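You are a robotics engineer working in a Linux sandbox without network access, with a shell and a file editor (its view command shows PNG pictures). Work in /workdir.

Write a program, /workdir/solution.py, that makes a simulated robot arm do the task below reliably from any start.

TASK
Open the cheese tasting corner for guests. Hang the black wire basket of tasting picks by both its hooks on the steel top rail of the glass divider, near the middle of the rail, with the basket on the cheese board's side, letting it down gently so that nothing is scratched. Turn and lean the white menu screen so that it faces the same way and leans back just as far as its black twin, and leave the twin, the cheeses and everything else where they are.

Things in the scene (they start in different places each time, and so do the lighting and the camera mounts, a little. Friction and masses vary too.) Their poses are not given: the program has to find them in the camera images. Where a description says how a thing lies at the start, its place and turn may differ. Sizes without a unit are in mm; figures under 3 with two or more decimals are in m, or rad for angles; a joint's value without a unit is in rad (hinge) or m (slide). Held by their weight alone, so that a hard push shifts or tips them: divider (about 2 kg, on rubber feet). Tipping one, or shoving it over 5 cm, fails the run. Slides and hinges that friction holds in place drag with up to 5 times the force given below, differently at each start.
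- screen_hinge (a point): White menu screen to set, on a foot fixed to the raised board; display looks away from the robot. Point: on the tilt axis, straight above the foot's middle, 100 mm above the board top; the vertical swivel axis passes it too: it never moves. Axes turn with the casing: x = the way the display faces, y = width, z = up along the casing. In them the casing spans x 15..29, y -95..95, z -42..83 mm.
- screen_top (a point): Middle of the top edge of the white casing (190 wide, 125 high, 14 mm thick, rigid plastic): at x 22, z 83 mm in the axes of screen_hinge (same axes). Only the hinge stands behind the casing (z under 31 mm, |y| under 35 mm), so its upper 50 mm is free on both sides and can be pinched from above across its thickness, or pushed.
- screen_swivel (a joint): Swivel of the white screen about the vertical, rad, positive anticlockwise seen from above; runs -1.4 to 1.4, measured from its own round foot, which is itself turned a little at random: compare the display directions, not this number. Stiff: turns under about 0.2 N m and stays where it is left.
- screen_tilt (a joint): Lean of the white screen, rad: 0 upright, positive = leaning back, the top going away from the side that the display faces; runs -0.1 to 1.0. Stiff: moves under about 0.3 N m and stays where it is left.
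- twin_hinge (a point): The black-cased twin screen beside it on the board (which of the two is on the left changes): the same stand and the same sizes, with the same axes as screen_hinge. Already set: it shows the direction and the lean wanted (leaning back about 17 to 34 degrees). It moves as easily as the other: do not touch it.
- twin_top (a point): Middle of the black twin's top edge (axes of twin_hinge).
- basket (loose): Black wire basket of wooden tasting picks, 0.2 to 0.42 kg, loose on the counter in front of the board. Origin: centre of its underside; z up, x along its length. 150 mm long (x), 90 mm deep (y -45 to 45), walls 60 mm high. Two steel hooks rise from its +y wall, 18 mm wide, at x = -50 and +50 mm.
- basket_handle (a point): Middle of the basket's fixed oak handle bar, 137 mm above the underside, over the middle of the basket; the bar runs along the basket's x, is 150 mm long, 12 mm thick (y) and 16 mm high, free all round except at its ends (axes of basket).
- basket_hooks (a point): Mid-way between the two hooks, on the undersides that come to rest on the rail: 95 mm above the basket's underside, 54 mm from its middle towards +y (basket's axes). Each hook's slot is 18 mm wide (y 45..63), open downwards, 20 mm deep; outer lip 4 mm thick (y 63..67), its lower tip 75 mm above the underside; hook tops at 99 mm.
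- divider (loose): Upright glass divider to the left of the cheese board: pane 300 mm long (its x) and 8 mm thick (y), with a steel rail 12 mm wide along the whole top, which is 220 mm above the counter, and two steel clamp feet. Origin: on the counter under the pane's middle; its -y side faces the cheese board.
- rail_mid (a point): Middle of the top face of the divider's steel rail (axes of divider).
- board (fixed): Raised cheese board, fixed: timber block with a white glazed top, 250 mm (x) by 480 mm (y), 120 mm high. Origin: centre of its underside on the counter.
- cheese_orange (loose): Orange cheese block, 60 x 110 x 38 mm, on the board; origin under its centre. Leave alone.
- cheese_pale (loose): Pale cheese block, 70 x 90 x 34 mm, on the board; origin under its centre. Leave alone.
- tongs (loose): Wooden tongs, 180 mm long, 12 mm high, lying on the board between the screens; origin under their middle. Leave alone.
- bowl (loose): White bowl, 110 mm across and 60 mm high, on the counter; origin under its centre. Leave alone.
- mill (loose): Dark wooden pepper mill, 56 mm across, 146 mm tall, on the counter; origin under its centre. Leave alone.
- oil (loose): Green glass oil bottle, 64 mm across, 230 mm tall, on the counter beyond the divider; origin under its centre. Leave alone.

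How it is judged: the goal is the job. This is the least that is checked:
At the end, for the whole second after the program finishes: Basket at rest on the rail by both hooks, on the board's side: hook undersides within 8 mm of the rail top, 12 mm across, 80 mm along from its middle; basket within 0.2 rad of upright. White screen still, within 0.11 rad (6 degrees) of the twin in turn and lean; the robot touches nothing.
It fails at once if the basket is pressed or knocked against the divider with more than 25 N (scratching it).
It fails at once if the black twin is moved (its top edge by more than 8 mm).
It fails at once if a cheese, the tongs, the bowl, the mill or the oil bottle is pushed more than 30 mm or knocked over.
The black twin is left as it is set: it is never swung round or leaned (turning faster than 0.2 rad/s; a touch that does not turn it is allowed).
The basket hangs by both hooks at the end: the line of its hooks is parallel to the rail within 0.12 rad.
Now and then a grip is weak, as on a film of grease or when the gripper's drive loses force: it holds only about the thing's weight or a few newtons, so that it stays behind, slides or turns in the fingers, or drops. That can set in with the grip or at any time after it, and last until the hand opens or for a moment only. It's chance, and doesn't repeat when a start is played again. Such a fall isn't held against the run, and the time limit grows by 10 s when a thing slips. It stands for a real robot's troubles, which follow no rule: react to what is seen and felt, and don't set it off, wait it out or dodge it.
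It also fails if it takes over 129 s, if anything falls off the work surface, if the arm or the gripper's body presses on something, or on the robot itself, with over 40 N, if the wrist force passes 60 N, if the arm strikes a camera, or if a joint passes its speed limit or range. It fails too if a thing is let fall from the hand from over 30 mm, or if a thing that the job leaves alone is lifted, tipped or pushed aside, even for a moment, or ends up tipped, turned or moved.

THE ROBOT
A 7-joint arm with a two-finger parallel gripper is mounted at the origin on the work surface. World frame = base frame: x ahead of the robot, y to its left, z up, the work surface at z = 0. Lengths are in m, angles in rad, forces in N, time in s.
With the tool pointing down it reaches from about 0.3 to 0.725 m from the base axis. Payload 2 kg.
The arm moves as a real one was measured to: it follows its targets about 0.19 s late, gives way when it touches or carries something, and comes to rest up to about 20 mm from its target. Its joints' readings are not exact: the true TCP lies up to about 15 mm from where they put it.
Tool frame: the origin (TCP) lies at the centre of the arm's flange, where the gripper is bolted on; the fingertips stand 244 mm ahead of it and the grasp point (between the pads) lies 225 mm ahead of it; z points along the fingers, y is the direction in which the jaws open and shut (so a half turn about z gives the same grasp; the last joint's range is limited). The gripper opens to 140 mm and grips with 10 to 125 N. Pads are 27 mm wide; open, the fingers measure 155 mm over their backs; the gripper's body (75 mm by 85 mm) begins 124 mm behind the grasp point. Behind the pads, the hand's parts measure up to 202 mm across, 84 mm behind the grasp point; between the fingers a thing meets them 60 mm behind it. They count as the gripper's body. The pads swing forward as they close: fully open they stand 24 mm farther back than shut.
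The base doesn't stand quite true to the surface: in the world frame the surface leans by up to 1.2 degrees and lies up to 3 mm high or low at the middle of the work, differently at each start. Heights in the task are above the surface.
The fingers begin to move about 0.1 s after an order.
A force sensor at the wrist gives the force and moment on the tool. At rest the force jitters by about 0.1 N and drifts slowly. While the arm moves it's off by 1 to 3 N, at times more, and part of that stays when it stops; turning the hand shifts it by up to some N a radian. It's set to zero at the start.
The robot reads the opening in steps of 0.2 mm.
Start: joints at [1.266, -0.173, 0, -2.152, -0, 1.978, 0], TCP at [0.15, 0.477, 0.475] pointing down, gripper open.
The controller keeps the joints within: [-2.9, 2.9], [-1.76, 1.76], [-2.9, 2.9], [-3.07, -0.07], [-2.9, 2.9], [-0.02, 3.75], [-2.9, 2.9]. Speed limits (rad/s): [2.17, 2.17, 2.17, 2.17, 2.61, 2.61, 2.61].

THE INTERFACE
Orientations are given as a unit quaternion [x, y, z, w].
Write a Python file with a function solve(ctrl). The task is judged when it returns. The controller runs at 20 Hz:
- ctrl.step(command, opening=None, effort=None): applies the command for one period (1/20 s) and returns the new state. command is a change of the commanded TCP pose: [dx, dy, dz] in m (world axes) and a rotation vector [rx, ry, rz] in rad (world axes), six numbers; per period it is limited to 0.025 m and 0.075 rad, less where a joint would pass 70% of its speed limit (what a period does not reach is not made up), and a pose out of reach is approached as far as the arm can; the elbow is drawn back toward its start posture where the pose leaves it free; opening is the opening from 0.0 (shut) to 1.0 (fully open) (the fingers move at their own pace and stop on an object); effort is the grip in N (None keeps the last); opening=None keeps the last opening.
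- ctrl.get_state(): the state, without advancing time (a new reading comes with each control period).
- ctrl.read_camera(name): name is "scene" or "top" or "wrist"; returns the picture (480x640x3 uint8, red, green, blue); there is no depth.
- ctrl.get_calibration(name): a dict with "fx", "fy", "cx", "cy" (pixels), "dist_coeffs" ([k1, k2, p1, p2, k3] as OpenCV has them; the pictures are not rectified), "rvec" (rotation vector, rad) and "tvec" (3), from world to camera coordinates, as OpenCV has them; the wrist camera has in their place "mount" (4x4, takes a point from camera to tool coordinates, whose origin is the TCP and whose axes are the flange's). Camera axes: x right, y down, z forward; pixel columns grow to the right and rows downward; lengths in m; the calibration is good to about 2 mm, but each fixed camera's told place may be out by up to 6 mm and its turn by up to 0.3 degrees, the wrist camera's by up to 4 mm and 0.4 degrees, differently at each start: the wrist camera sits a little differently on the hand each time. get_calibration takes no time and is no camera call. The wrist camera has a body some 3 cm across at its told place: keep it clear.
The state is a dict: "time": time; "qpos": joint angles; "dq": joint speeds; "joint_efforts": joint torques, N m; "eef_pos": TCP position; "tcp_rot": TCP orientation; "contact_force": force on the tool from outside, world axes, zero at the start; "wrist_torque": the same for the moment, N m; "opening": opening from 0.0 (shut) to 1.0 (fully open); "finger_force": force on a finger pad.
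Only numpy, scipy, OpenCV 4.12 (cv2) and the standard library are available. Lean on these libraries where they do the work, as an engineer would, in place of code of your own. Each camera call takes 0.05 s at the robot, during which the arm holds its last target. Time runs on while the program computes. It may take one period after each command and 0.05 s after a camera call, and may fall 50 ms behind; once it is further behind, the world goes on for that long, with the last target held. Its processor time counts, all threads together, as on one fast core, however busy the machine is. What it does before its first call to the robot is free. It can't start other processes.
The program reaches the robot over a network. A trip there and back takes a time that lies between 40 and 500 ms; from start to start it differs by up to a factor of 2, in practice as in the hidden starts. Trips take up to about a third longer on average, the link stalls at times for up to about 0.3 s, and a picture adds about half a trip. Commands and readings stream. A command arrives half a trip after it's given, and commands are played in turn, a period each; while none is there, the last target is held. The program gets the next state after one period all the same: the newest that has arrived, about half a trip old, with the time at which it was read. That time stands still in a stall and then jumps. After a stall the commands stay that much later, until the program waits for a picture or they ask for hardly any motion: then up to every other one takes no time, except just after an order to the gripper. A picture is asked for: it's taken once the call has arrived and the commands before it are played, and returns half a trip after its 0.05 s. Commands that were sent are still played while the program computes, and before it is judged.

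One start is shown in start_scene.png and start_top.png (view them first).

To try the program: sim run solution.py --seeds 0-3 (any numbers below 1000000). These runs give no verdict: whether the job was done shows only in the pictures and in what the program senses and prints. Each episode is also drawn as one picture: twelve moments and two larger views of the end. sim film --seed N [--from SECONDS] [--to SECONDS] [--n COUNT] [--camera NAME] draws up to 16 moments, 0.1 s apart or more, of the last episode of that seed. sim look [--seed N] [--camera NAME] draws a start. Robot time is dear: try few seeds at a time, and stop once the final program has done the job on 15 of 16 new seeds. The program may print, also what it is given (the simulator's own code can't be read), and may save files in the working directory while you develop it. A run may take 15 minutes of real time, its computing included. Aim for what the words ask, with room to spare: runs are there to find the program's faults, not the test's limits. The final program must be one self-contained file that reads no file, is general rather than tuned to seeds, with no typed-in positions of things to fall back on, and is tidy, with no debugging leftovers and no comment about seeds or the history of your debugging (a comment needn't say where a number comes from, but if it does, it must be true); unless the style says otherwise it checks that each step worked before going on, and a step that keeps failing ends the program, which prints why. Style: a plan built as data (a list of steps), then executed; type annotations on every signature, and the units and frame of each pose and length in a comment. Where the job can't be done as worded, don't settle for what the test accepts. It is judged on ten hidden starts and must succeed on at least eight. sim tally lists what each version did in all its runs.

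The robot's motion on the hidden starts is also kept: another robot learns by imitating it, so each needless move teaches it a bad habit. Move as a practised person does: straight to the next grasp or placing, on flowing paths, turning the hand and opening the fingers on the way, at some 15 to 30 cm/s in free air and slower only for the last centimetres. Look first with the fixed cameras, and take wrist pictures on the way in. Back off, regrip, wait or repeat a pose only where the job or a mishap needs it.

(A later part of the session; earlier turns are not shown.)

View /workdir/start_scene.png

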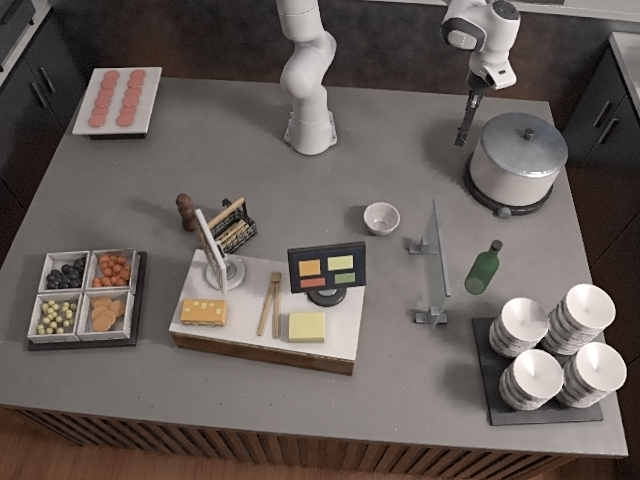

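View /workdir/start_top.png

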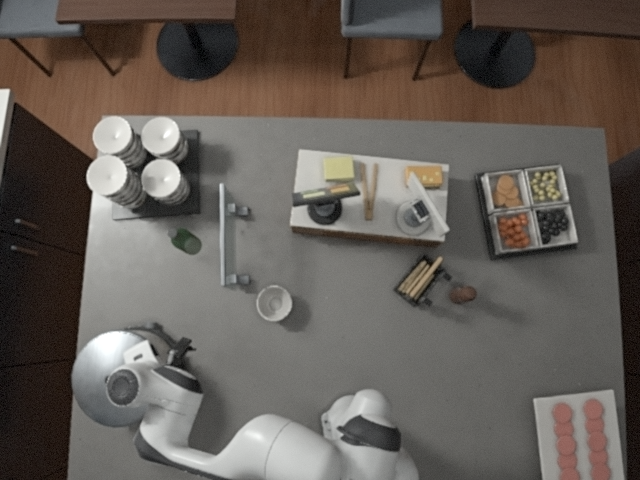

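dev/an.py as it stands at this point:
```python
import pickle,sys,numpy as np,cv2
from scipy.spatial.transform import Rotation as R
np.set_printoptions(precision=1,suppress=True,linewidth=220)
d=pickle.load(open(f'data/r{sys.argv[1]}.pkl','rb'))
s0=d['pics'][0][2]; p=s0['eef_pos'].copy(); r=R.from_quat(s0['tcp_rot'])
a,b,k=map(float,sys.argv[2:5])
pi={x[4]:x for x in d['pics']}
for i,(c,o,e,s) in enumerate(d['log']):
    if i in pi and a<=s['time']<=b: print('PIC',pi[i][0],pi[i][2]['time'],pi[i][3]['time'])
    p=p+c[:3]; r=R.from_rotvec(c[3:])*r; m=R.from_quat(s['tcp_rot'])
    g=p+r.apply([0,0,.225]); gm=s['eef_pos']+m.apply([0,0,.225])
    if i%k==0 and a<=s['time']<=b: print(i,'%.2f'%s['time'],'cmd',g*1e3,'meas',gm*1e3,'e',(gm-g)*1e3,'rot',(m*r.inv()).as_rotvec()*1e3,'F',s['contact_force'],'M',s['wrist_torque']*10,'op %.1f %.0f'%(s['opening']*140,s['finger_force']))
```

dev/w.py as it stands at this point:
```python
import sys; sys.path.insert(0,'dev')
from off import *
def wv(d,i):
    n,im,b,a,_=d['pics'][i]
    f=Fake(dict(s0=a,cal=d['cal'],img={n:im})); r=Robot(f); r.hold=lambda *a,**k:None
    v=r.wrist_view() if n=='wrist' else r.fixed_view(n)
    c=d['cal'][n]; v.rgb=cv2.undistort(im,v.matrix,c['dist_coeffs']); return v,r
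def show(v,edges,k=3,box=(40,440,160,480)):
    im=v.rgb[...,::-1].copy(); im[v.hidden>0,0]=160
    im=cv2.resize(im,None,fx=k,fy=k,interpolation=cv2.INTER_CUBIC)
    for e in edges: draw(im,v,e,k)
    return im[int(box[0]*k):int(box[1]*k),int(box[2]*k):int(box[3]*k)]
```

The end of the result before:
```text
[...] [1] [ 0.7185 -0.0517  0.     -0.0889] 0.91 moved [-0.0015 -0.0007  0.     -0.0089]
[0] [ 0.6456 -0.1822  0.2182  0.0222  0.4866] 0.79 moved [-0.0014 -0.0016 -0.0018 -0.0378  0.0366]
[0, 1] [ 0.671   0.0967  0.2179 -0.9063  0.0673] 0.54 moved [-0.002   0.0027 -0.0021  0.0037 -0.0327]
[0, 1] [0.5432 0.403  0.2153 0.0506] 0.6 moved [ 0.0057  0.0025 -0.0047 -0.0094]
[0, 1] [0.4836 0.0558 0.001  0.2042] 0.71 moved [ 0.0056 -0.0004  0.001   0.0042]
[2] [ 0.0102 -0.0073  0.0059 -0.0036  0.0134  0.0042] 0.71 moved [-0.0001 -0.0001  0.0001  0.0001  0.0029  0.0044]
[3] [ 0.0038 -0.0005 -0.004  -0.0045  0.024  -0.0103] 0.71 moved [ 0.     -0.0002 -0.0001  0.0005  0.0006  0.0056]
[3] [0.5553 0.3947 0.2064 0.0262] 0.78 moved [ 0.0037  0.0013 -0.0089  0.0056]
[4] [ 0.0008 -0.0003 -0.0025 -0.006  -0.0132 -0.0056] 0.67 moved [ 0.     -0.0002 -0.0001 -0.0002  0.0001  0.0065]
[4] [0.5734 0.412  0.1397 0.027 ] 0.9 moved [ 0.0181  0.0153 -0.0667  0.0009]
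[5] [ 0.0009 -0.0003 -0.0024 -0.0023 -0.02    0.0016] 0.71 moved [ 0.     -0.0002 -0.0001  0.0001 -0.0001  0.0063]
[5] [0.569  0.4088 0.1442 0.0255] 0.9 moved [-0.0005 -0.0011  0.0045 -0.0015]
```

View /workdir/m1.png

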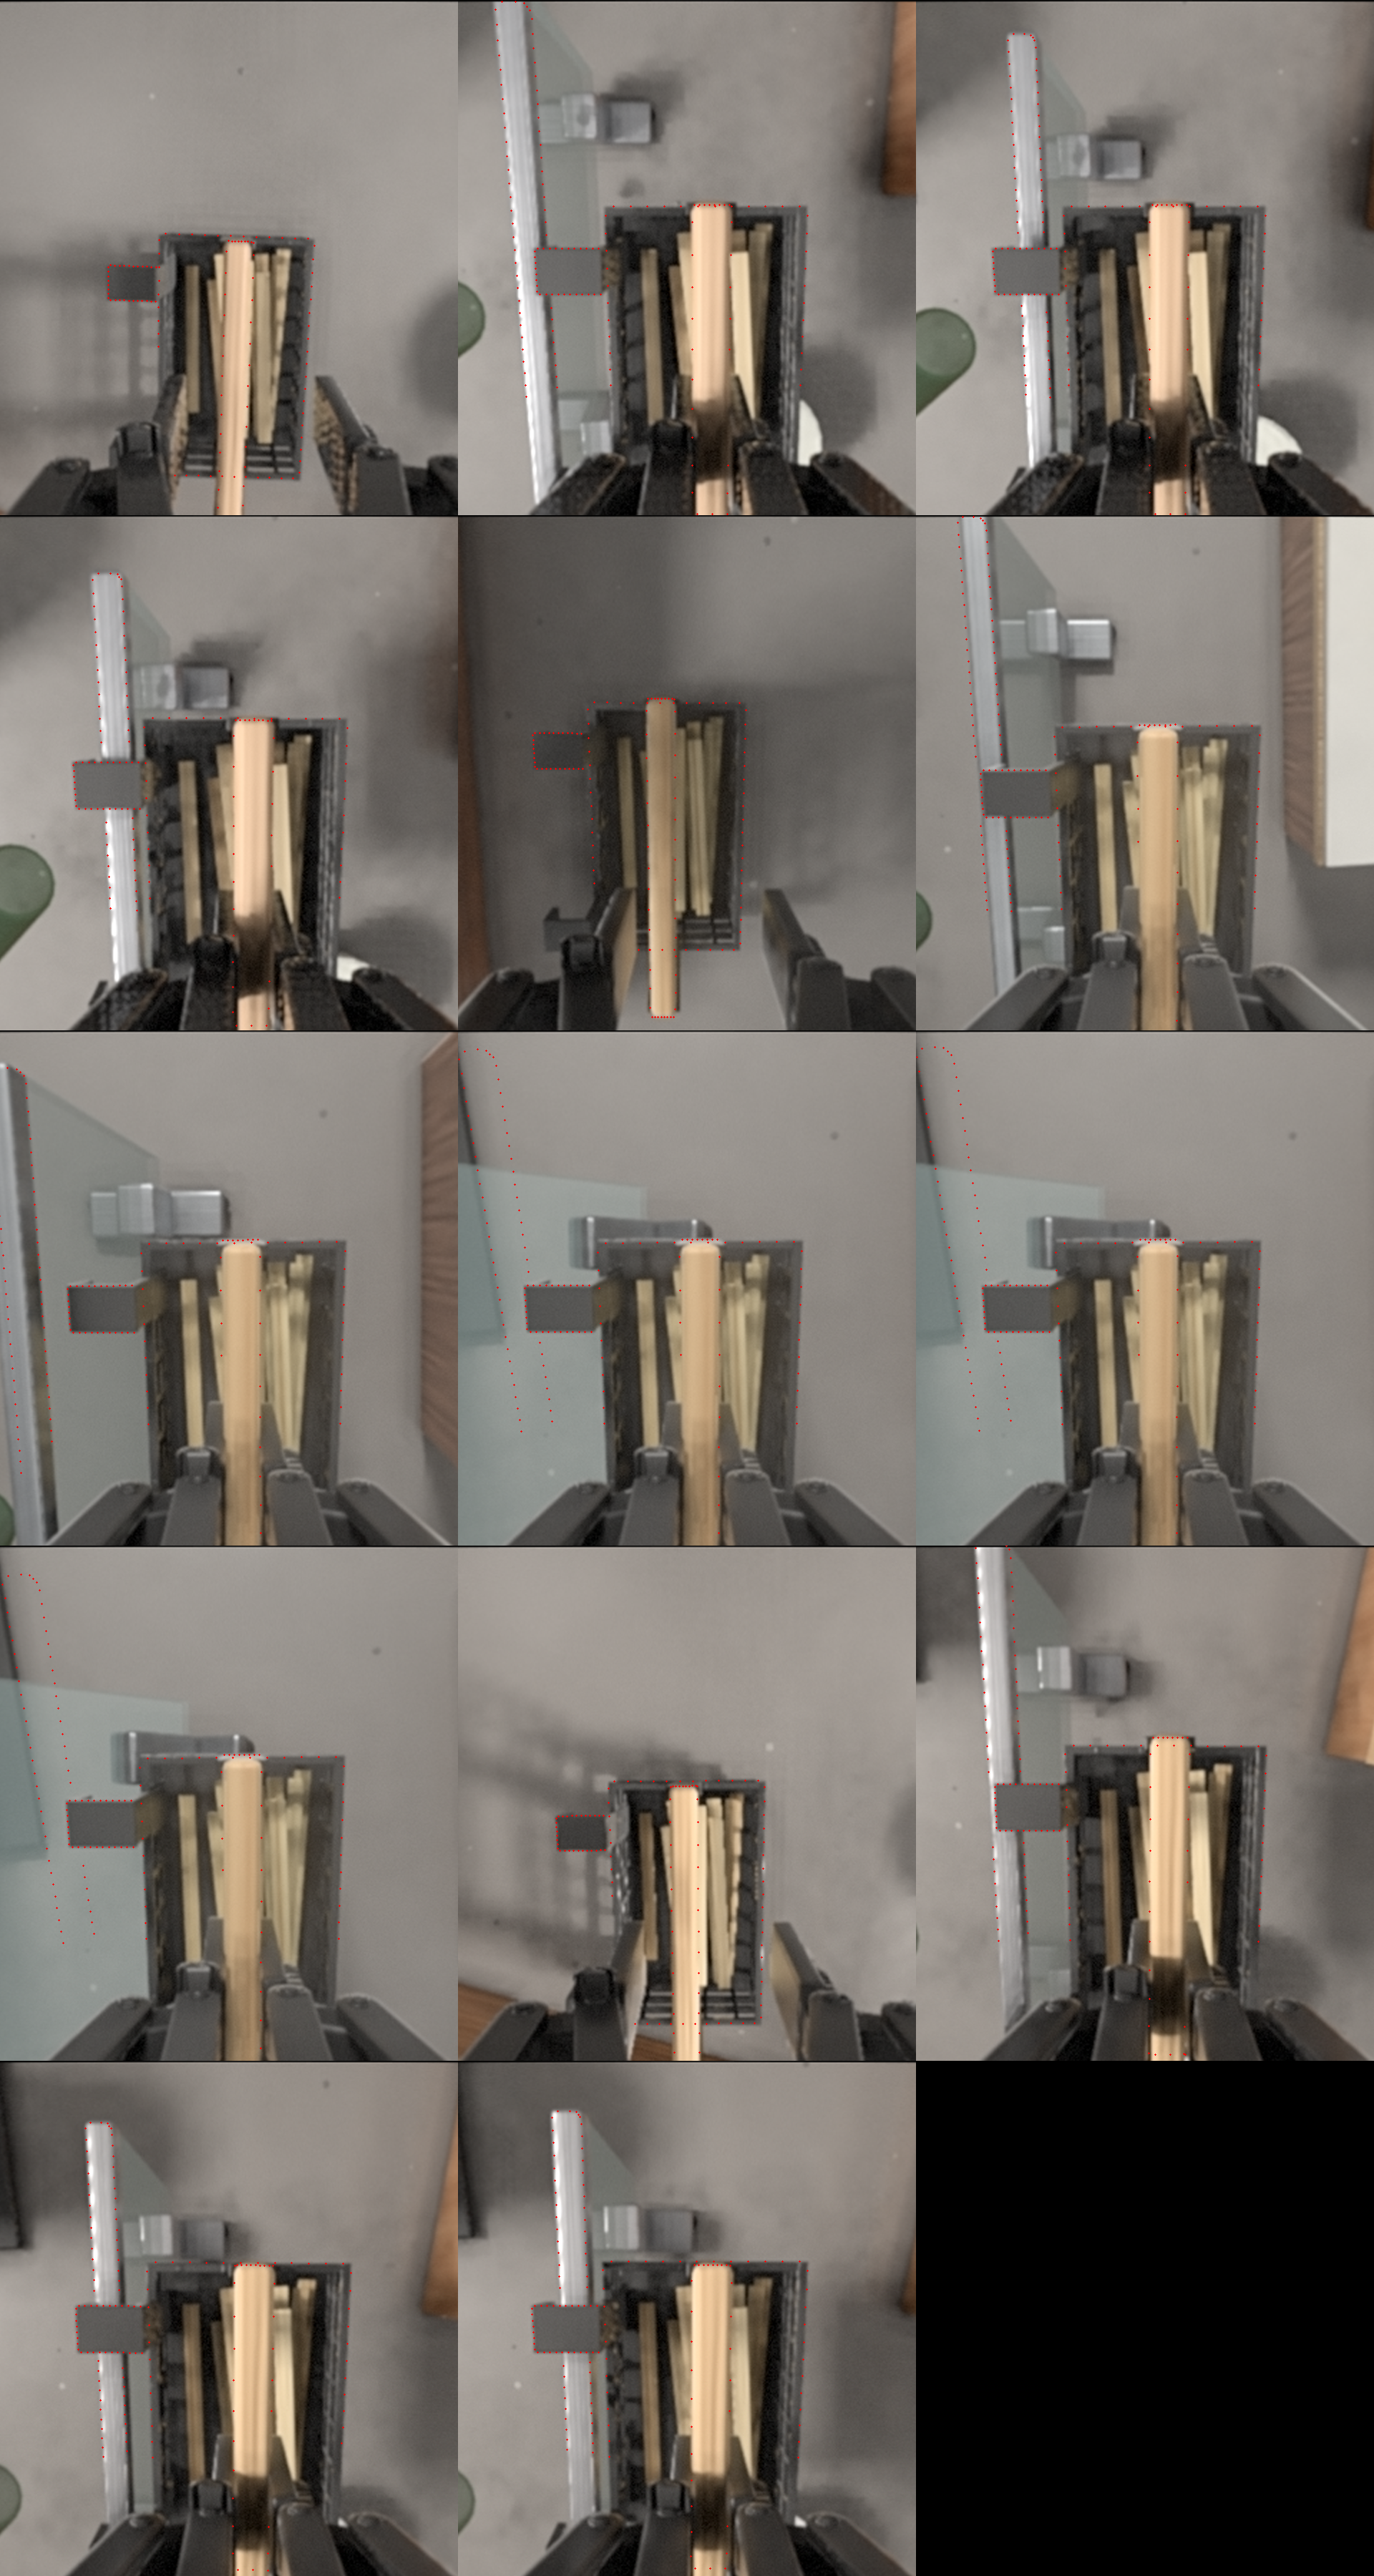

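```bash
cd /workdir; for s in 0 1 2; do cp data/r$s.pkl data/r${s}a.pkl; done; python3 dev/an.py 1a 11.4 14 3 | cut -c1-190; python3 dev/an.py 0a 13.4 19 4 | cut -c1-190
cat > dev/t7.py <<'E'
import sys; sys.path.insert(0,'dev')
from w import *
I=[]
for f,ids,rail in(('0a',(3,4),[.553,.376,.233,-.103]),('1a',(3,),[.597,.390,.229,.012]),('2a',(3,4),[.553,.388,.229,.026]),('3a',(5,6,7,8),[.585,.414,.2335,.026])):
  d=pickle.load(open(f'data/r{f}.pkl','rb'))
  for i in ids:
    v,r=wv(d,i)
    H=v.matrix@(v.to_camera@frame(rail))[:3]@np.array([[0,-.00025,.17],[-.000125,0,.012],[0,0,0],[0,0,1]])
    im=cv2.warpPerspective(v.rgb[...,::-1],H,(240,800),flags=cv2.INTER_CUBIC|cv2.WARP_INVERSE_MAP)
    pr=im[120:400].mean(0); pl=np.full((300,240,3),255,np.uint8)
    for x in range(0,240,8): pl[:,x]=225
    for c,col in enumerate([(255,0,0),(0,160,0),(0,0,255)]): cv2.polylines(pl,[np.c_[np.arange(240),290-pr[:,c]*1.1].astype(np.int32)],False,col)
    I.append(np.vstack([im,pl])); print(f,i,np.linalg.inv(v.to_camera@frame(rail))[:3,3])
cv2.imwrite('m1.png',np.hstack(I))
E
python3 dev/t7.py
```

View /workdir/m1.png

```text
PIC wrist 10.8667 11.4167
165 11.65 cmd [592.  311.9 306.7] meas [587.4 310.4 294.6] e [ -4.6  -1.5 -12.1] rot [-13.9   3.3 -16.7] F [ 0.2  2.9 -4. ] M [ 1.1 -1.1 -0.5] op 10.3 68
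168 11.80 cmd [593.9 314.1 302. ] meas [587.4 310.4 294.5] e [-6.5 -3.7 -7.5] rot [-15.2   4.6 -16.7] F [ 0.1  2.7 -4. ] M [ 1.  -1.1 -0.5] op 10.3 68
171 11.92 cmd [597.  317.5 294.4] meas [587.4 310.4 294.5] e [-9.6 -7.2  0.1] rot [-17.3   6.5 -16.8] F [-0.1  2.8 -4. ] M [ 1.  -1.1 -0.5] op 10.3 68
174 12.09 cmd [600.  321.1 286.7] meas [587.4 310.4 294.3] e [-12.7 -10.7   7.6] rot [-19.5   8.7 -16.9] F [ 0.3  2.7 -3.8] M [ 1.  -1.1 -0.5] op 10.3 68
177 12.25 cmd [603.2 324.7 279.1] meas [587.3 310.3 292.2] e [-15.9 -14.4  13. ] rot [-23.4  13.8 -16.9] F [ 0.1  3.1 -3.3] M [ 1.1 -1.1 -0.5] op 10.3 68
180 12.40 cmd [606.7 328.7 271.9] meas [587.  310.1 286.3] e [-19.8 -18.6  14.5] rot [-31.   25.4 -16.9] F [ 0.1  2.6 -3.1] M [ 1.2 -1.4 -0.5] op 10.3 68
183 12.55 cmd [610.8 333.4 265.3] meas [588.2 310.8 278.6] e [-22.7 -22.6  13.3] rot [-39.3  37.8 -17.1] F [ 0.2  3.  -3.1] M [ 1.2 -1.2 -0.5] op 10.3 68
186 12.68 cmd [614.9 338.6 258.2] meas [591.5 312.7 271.4] e [-23.5 -25.9  13.2] rot [-44.2  43.6 -16.9] F [-0.1  2.9 -3.2] M [ 1.2 -1.6 -0.5] op 10.3 68
189 12.84 cmd [618.2 343.4 251.8] meas [593.9 314.1 263.4] e [-24.4 -29.2  11.7] rot [-49.9  50.9 -15.9] F [ 0.4 -1.  -2.8] M [-13.1  -1.    1.4] op 10.3 69
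192 12.98 cmd [622.  348.8 244.9] meas [596.3 315.4 257.9] e [-25.7 -33.4  13. ] rot [-55.1  56.8 -15.7] F [-0.1 -1.8 -2.6] M [-13.    0.7   1.7] op 10.3 69
195 13.15 cmd [625.4 354.2 238.3] meas [601.4 318.1 251.1] e [-24.1 -36.1  12.9] rot [-56.5  55.6 -15.4] F [-0.8 -0.8 -2.2] M [-12.2   1.    1.5] op 10.3 69
198 13.29 cmd [628.2 359.7 231.2] meas [605.9 320.6 244.7] e [-22.3 -39.1  13.4] rot [-57.9  53.8 -15.2] F [-0.1 -0.9 -2.5] M [-13.5   0.8   1.5] op 10.3 69
201 13.45 cmd [629.3 364.1 225.6] meas [610.6 324.9 237.5] e [-18.7 -39.3  11.9] rot [-56.5  48.4 -12.7] F [ 0.7 -3.5 -1.5] M [-21.8  -2.8   0.4] op 10.3 69
204 13.59 cmd [629.3 363.7 225.9] meas [613.7 328.1 231.2] e [-15.6 -35.6   5.3] rot [-54.   43.7 -10.7] F [-0.6 -2.2 -2.4] M [-15.4   1.3  -0.6] op 10.3 69
207 13.74 cmd [629.4 359.3 229.2] meas [617.2 332.4 224.5] e [-12.2 -26.9  -4.7] rot [-50.7  37.5  -7.6] F [ 0.  -1.7 -1.9] M [-15.5   0.5  -1.7] op 10.3 69
210 13.89 cmd [629.5 352.2 234.5] meas [619.9 337.1 217.9] e [ -9.6 -15.1 -16.6] rot [-47.6  32.2  -3.5] F [-0.1 -1.4 -2.7] M [-13.9  -0.6  -2.2] op 10.3 69
PIC wrist 12.6667 13.4833
188 13.65 cmd [541.9 304.9 301.3] meas [538.6 301.4 288.3] e [ -3.3  -3.5 -13. ] rot [ -9.    2.7 -18.5] F [-3.4 -2.7 -3.9] M [-0.3 -0.2 -0.2] op 10.3 68
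192 13.86 cmd [543.8 307.9 301. ] meas [538.6 301.4 288.4] e [ -5.2  -6.5 -12.7] rot [-10.8   4.5 -20.3] F [-3.6 -2.8 -3.8] M [ 0.  -0.1 -0.2] op 10.3 68
196 14.05 cmd [549.6 317.7 300. ] meas [538.6 301.4 288.4] e [-11.1 -16.3 -11.7] rot [-16.4  10.2 -26.1] F [-3.7 -2.5 -3.8] M [ 0.   0.  -0.2] op 10.3 68
200 14.23 cmd [554.2 325.6 297.7] meas [538.6 301.4 288.3] e [-15.6 -24.2  -9.4] rot [-20.8  14.6 -30.6] F [-3.5 -2.7 -3.7] M [-0.1 -0.1 -0.3] op 10.3 68
204 14.45 cmd [554.8 327.7 292.3] meas [538.9 301.5 288.4] e [-15.9 -26.2  -3.9] rot [-21.   14.7 -30.8] F [-3.8 -2.8 -3.9] M [-0.2  0.4 -0.1] op 10.3 68
208 14.64 cmd [554.7 328.8 289.2] meas [541.7 304.5 288.5] e [-13.  -24.3  -0.6] rot [-19.5  12.  -28.2] F [-3.4 -3.3 -4.1] M [-0.8  0.2 -0.2] op 10.3 68
212 14.85 cmd [554.3 328.8 288.9] meas [546.3 313.3 287.1] e [ -8.  -15.4  -1.8] rot [-17.1   8.4 -18.7] F [-3.4 -2.6 -3.8] M [ 0.1 -0.1 -0.2] op 10.3 68
216 15.06 cmd [554.7 328.9 289.6] meas [548.9 319.  283.8] e [-5.8 -9.9 -5.8] rot [-19.   11.1 -11. ] F [-3.3 -1.9 -2.9] M [ 0.7  0.5 -0.4] op 10.3 68
220 15.26 cmd [555.8 330.3 290.3] meas [548.6 319.6 279.9] e [ -7.2 -10.6 -10.3] rot [-25.   19.9  -8.9] F [-3.7 -3.3 -0.6] M [-0.6  3.   0.3] op 10.3 69
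224 15.43 cmd [556.5 331.8 288.9] meas [548.7 319.9 280.2] e [ -7.8 -11.9  -8.8] rot [-26.9  22.5  -8. ] F [-3.3 -3.2 -1.6] M [-0.4  1.2  0.1] op 10.3 68
228 15.64 cmd [556.9 332.8 287.1] meas [548.7 319.9 280.2] e [ -8.1 -12.9  -6.9] rot [-28.5  24.2  -7. ] F [-3.4 -3.2 -1.7] M [-0.5  1.1  0. ] op 10.3 68
232 15.85 cmd [557.3 333.6 286.5] meas [548.7 320.  280.3] e [ -8.5 -13.6  -6.2] rot [-30.   26.   -5.6] F [-3.5 -3.  -2. ] M [-0.4  1.   0.1] op 10.3 68
236 16.04 cmd [558.  334.5 286.3] meas [548.6 320.2 280.3] e [ -9.4 -14.3  -6. ] rot [-31.7  29.   -4.4] F [-3.3 -2.8 -3.3] M [ 0.9 -0.  -0.5] op 10.3 68
240 16.26 cmd [558.7 335.3 285.7] meas [548.8 322.  278.2] e [-10.  -13.4  -7.5] rot [-33.1  32.2  -1.2] F [-3.4 -2.5 -3.6] M [-0.1  0.  -0.2] op 10.3 68
244 16.40 cmd [559.  335.4 285.8] meas [549.5 323.  276.6] e [ -9.5 -12.4  -9.3] rot [-34.3  34.    1.6] F [-3.8 -2.7 -3.8] M [-0.1 -0.  -0.3] op 10.3 68
248 16.66 cmd [559.  335.4 286.2] meas [550.6 324.1 275.9] e [ -8.3 -11.3 -10.3] rot [-33.2  33.1   3.6] F [-3.4 -2.4 -3.8] M [-0.1  0.1 -0.2] op 10.3 68
252 16.85 cmd [559.  335.6 285.4] meas [551.1 324.6 276. ] e [ -7.9 -11.   -9.3] rot [-31.9  31.5   3.7] F [-3.6 -2.7 -3.8] M [-1.8  0.7 -0.4] op 10.3 68
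256 17.06 cmd [559.1 336.9 280.4] meas [551.3 324.7 276. ] e [ -7.8 -12.2  -4.4] rot [-31.6  31.    3.7] F [-3.6 -3.3 -3.7] M [-3.6  1.2 -0.5] op 10.3 68
260 17.24 cmd [559.3 338.5 274.6] meas [551.4 324.8 276. ] e [ -7.9 -13.7   1.4] rot [-31.5  30.8   3.7] F [-3.7 -3.5 -3.9] M [-4.2  1.6 -0.6] op 10.3 68
264 17.46 cmd [559.4 339.8 268.8] meas [551.5 324.8 276. ] e [ -8.  -15.    7.2] rot [-31.4  30.7   3.7] F [-3.9 -3.6 -4. ] M [-4.7  1.9 -0.6] op 10.3 68
268 17.66 cmd [559.4 339.7 262.9] meas [551.9 325.  275.2] e [ -7.6 -14.7  12.4] rot [-31.2  30.3   3.7] F [-4.1 -4.7 -3.2] M [-8.5  1.4 -1.3] op 10.3 68
272 17.83 cmd [559.4 339.2 257.3] meas [552.3 325.3 271.8] e [ -7.1 -14.   14.4] rot [-31.5  30.8   3.7] F [-3.8 -5.1 -2.7] M [-11.    0.9  -1.8] op 10.3 68
276 18.06 cmd [559.4 339.1 255. ] meas [552.6 325.4 265. ] e [ -6.8 -13.7  10. ] rot [-32.5  32.6   3.6] F [-5.2 -7.2  0.1] M [-15.1   4.5  -1.6] op 10.3 69
280 18.25 cmd [559.4 339.1 254.6] meas [552.6 325.4 264.5] e [ -6.8 -13.7   9.9] rot [-32.5  32.5   3.6] F [-6.2 -7.4  3.3] M [-15.    7.2  -1.5] op 10.3 69
284 18.43 cmd [559.4 339.1 254.6] meas [552.7 325.4 264. ] e [ -6.7 -13.7   9.4] rot [-32.3  32.2   3.6] F [-7.9 -8.1  6.9] M [-15.7  11.5  -1. ] op 10.3 70
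288 18.65 cmd [559.4 339.1 256.3] meas [552.5 325.4 263.7] e [ -6.8 -13.7   7.3] rot [-31.2  30.4   3.7] F [-8.  -8.2  7.7] M [-16.4  11.5  -1.1] op 10.3 70
292 18.86 cmd [559.4 339.1 266.6] meas [552.5 325.3 263.5] e [ -6.9 -13.7  -3.1] rot [-30.3  28.8   3.6] F [-8.  -8.3  8. ] M [-16.5  11.3  -1.3] op 10.3 70
0a 3 [ 0.07  -0.069  0.26 ]
0a 4 [ 0.081 -0.057  0.266]
1a 3 [ 0.066 -0.072  0.27 ]
2a 3 [ 0.066 -0.064  0.261]
2a 4 [ 0.074 -0.06   0.265]
3a 5 [ 0.064 -0.069  0.269]
3a 6 [ 0.084 -0.047  0.273]
3a 7 [ 0.082 -0.057  0.285]
3a 8 [ 0.084 -0.041  0.269]
```

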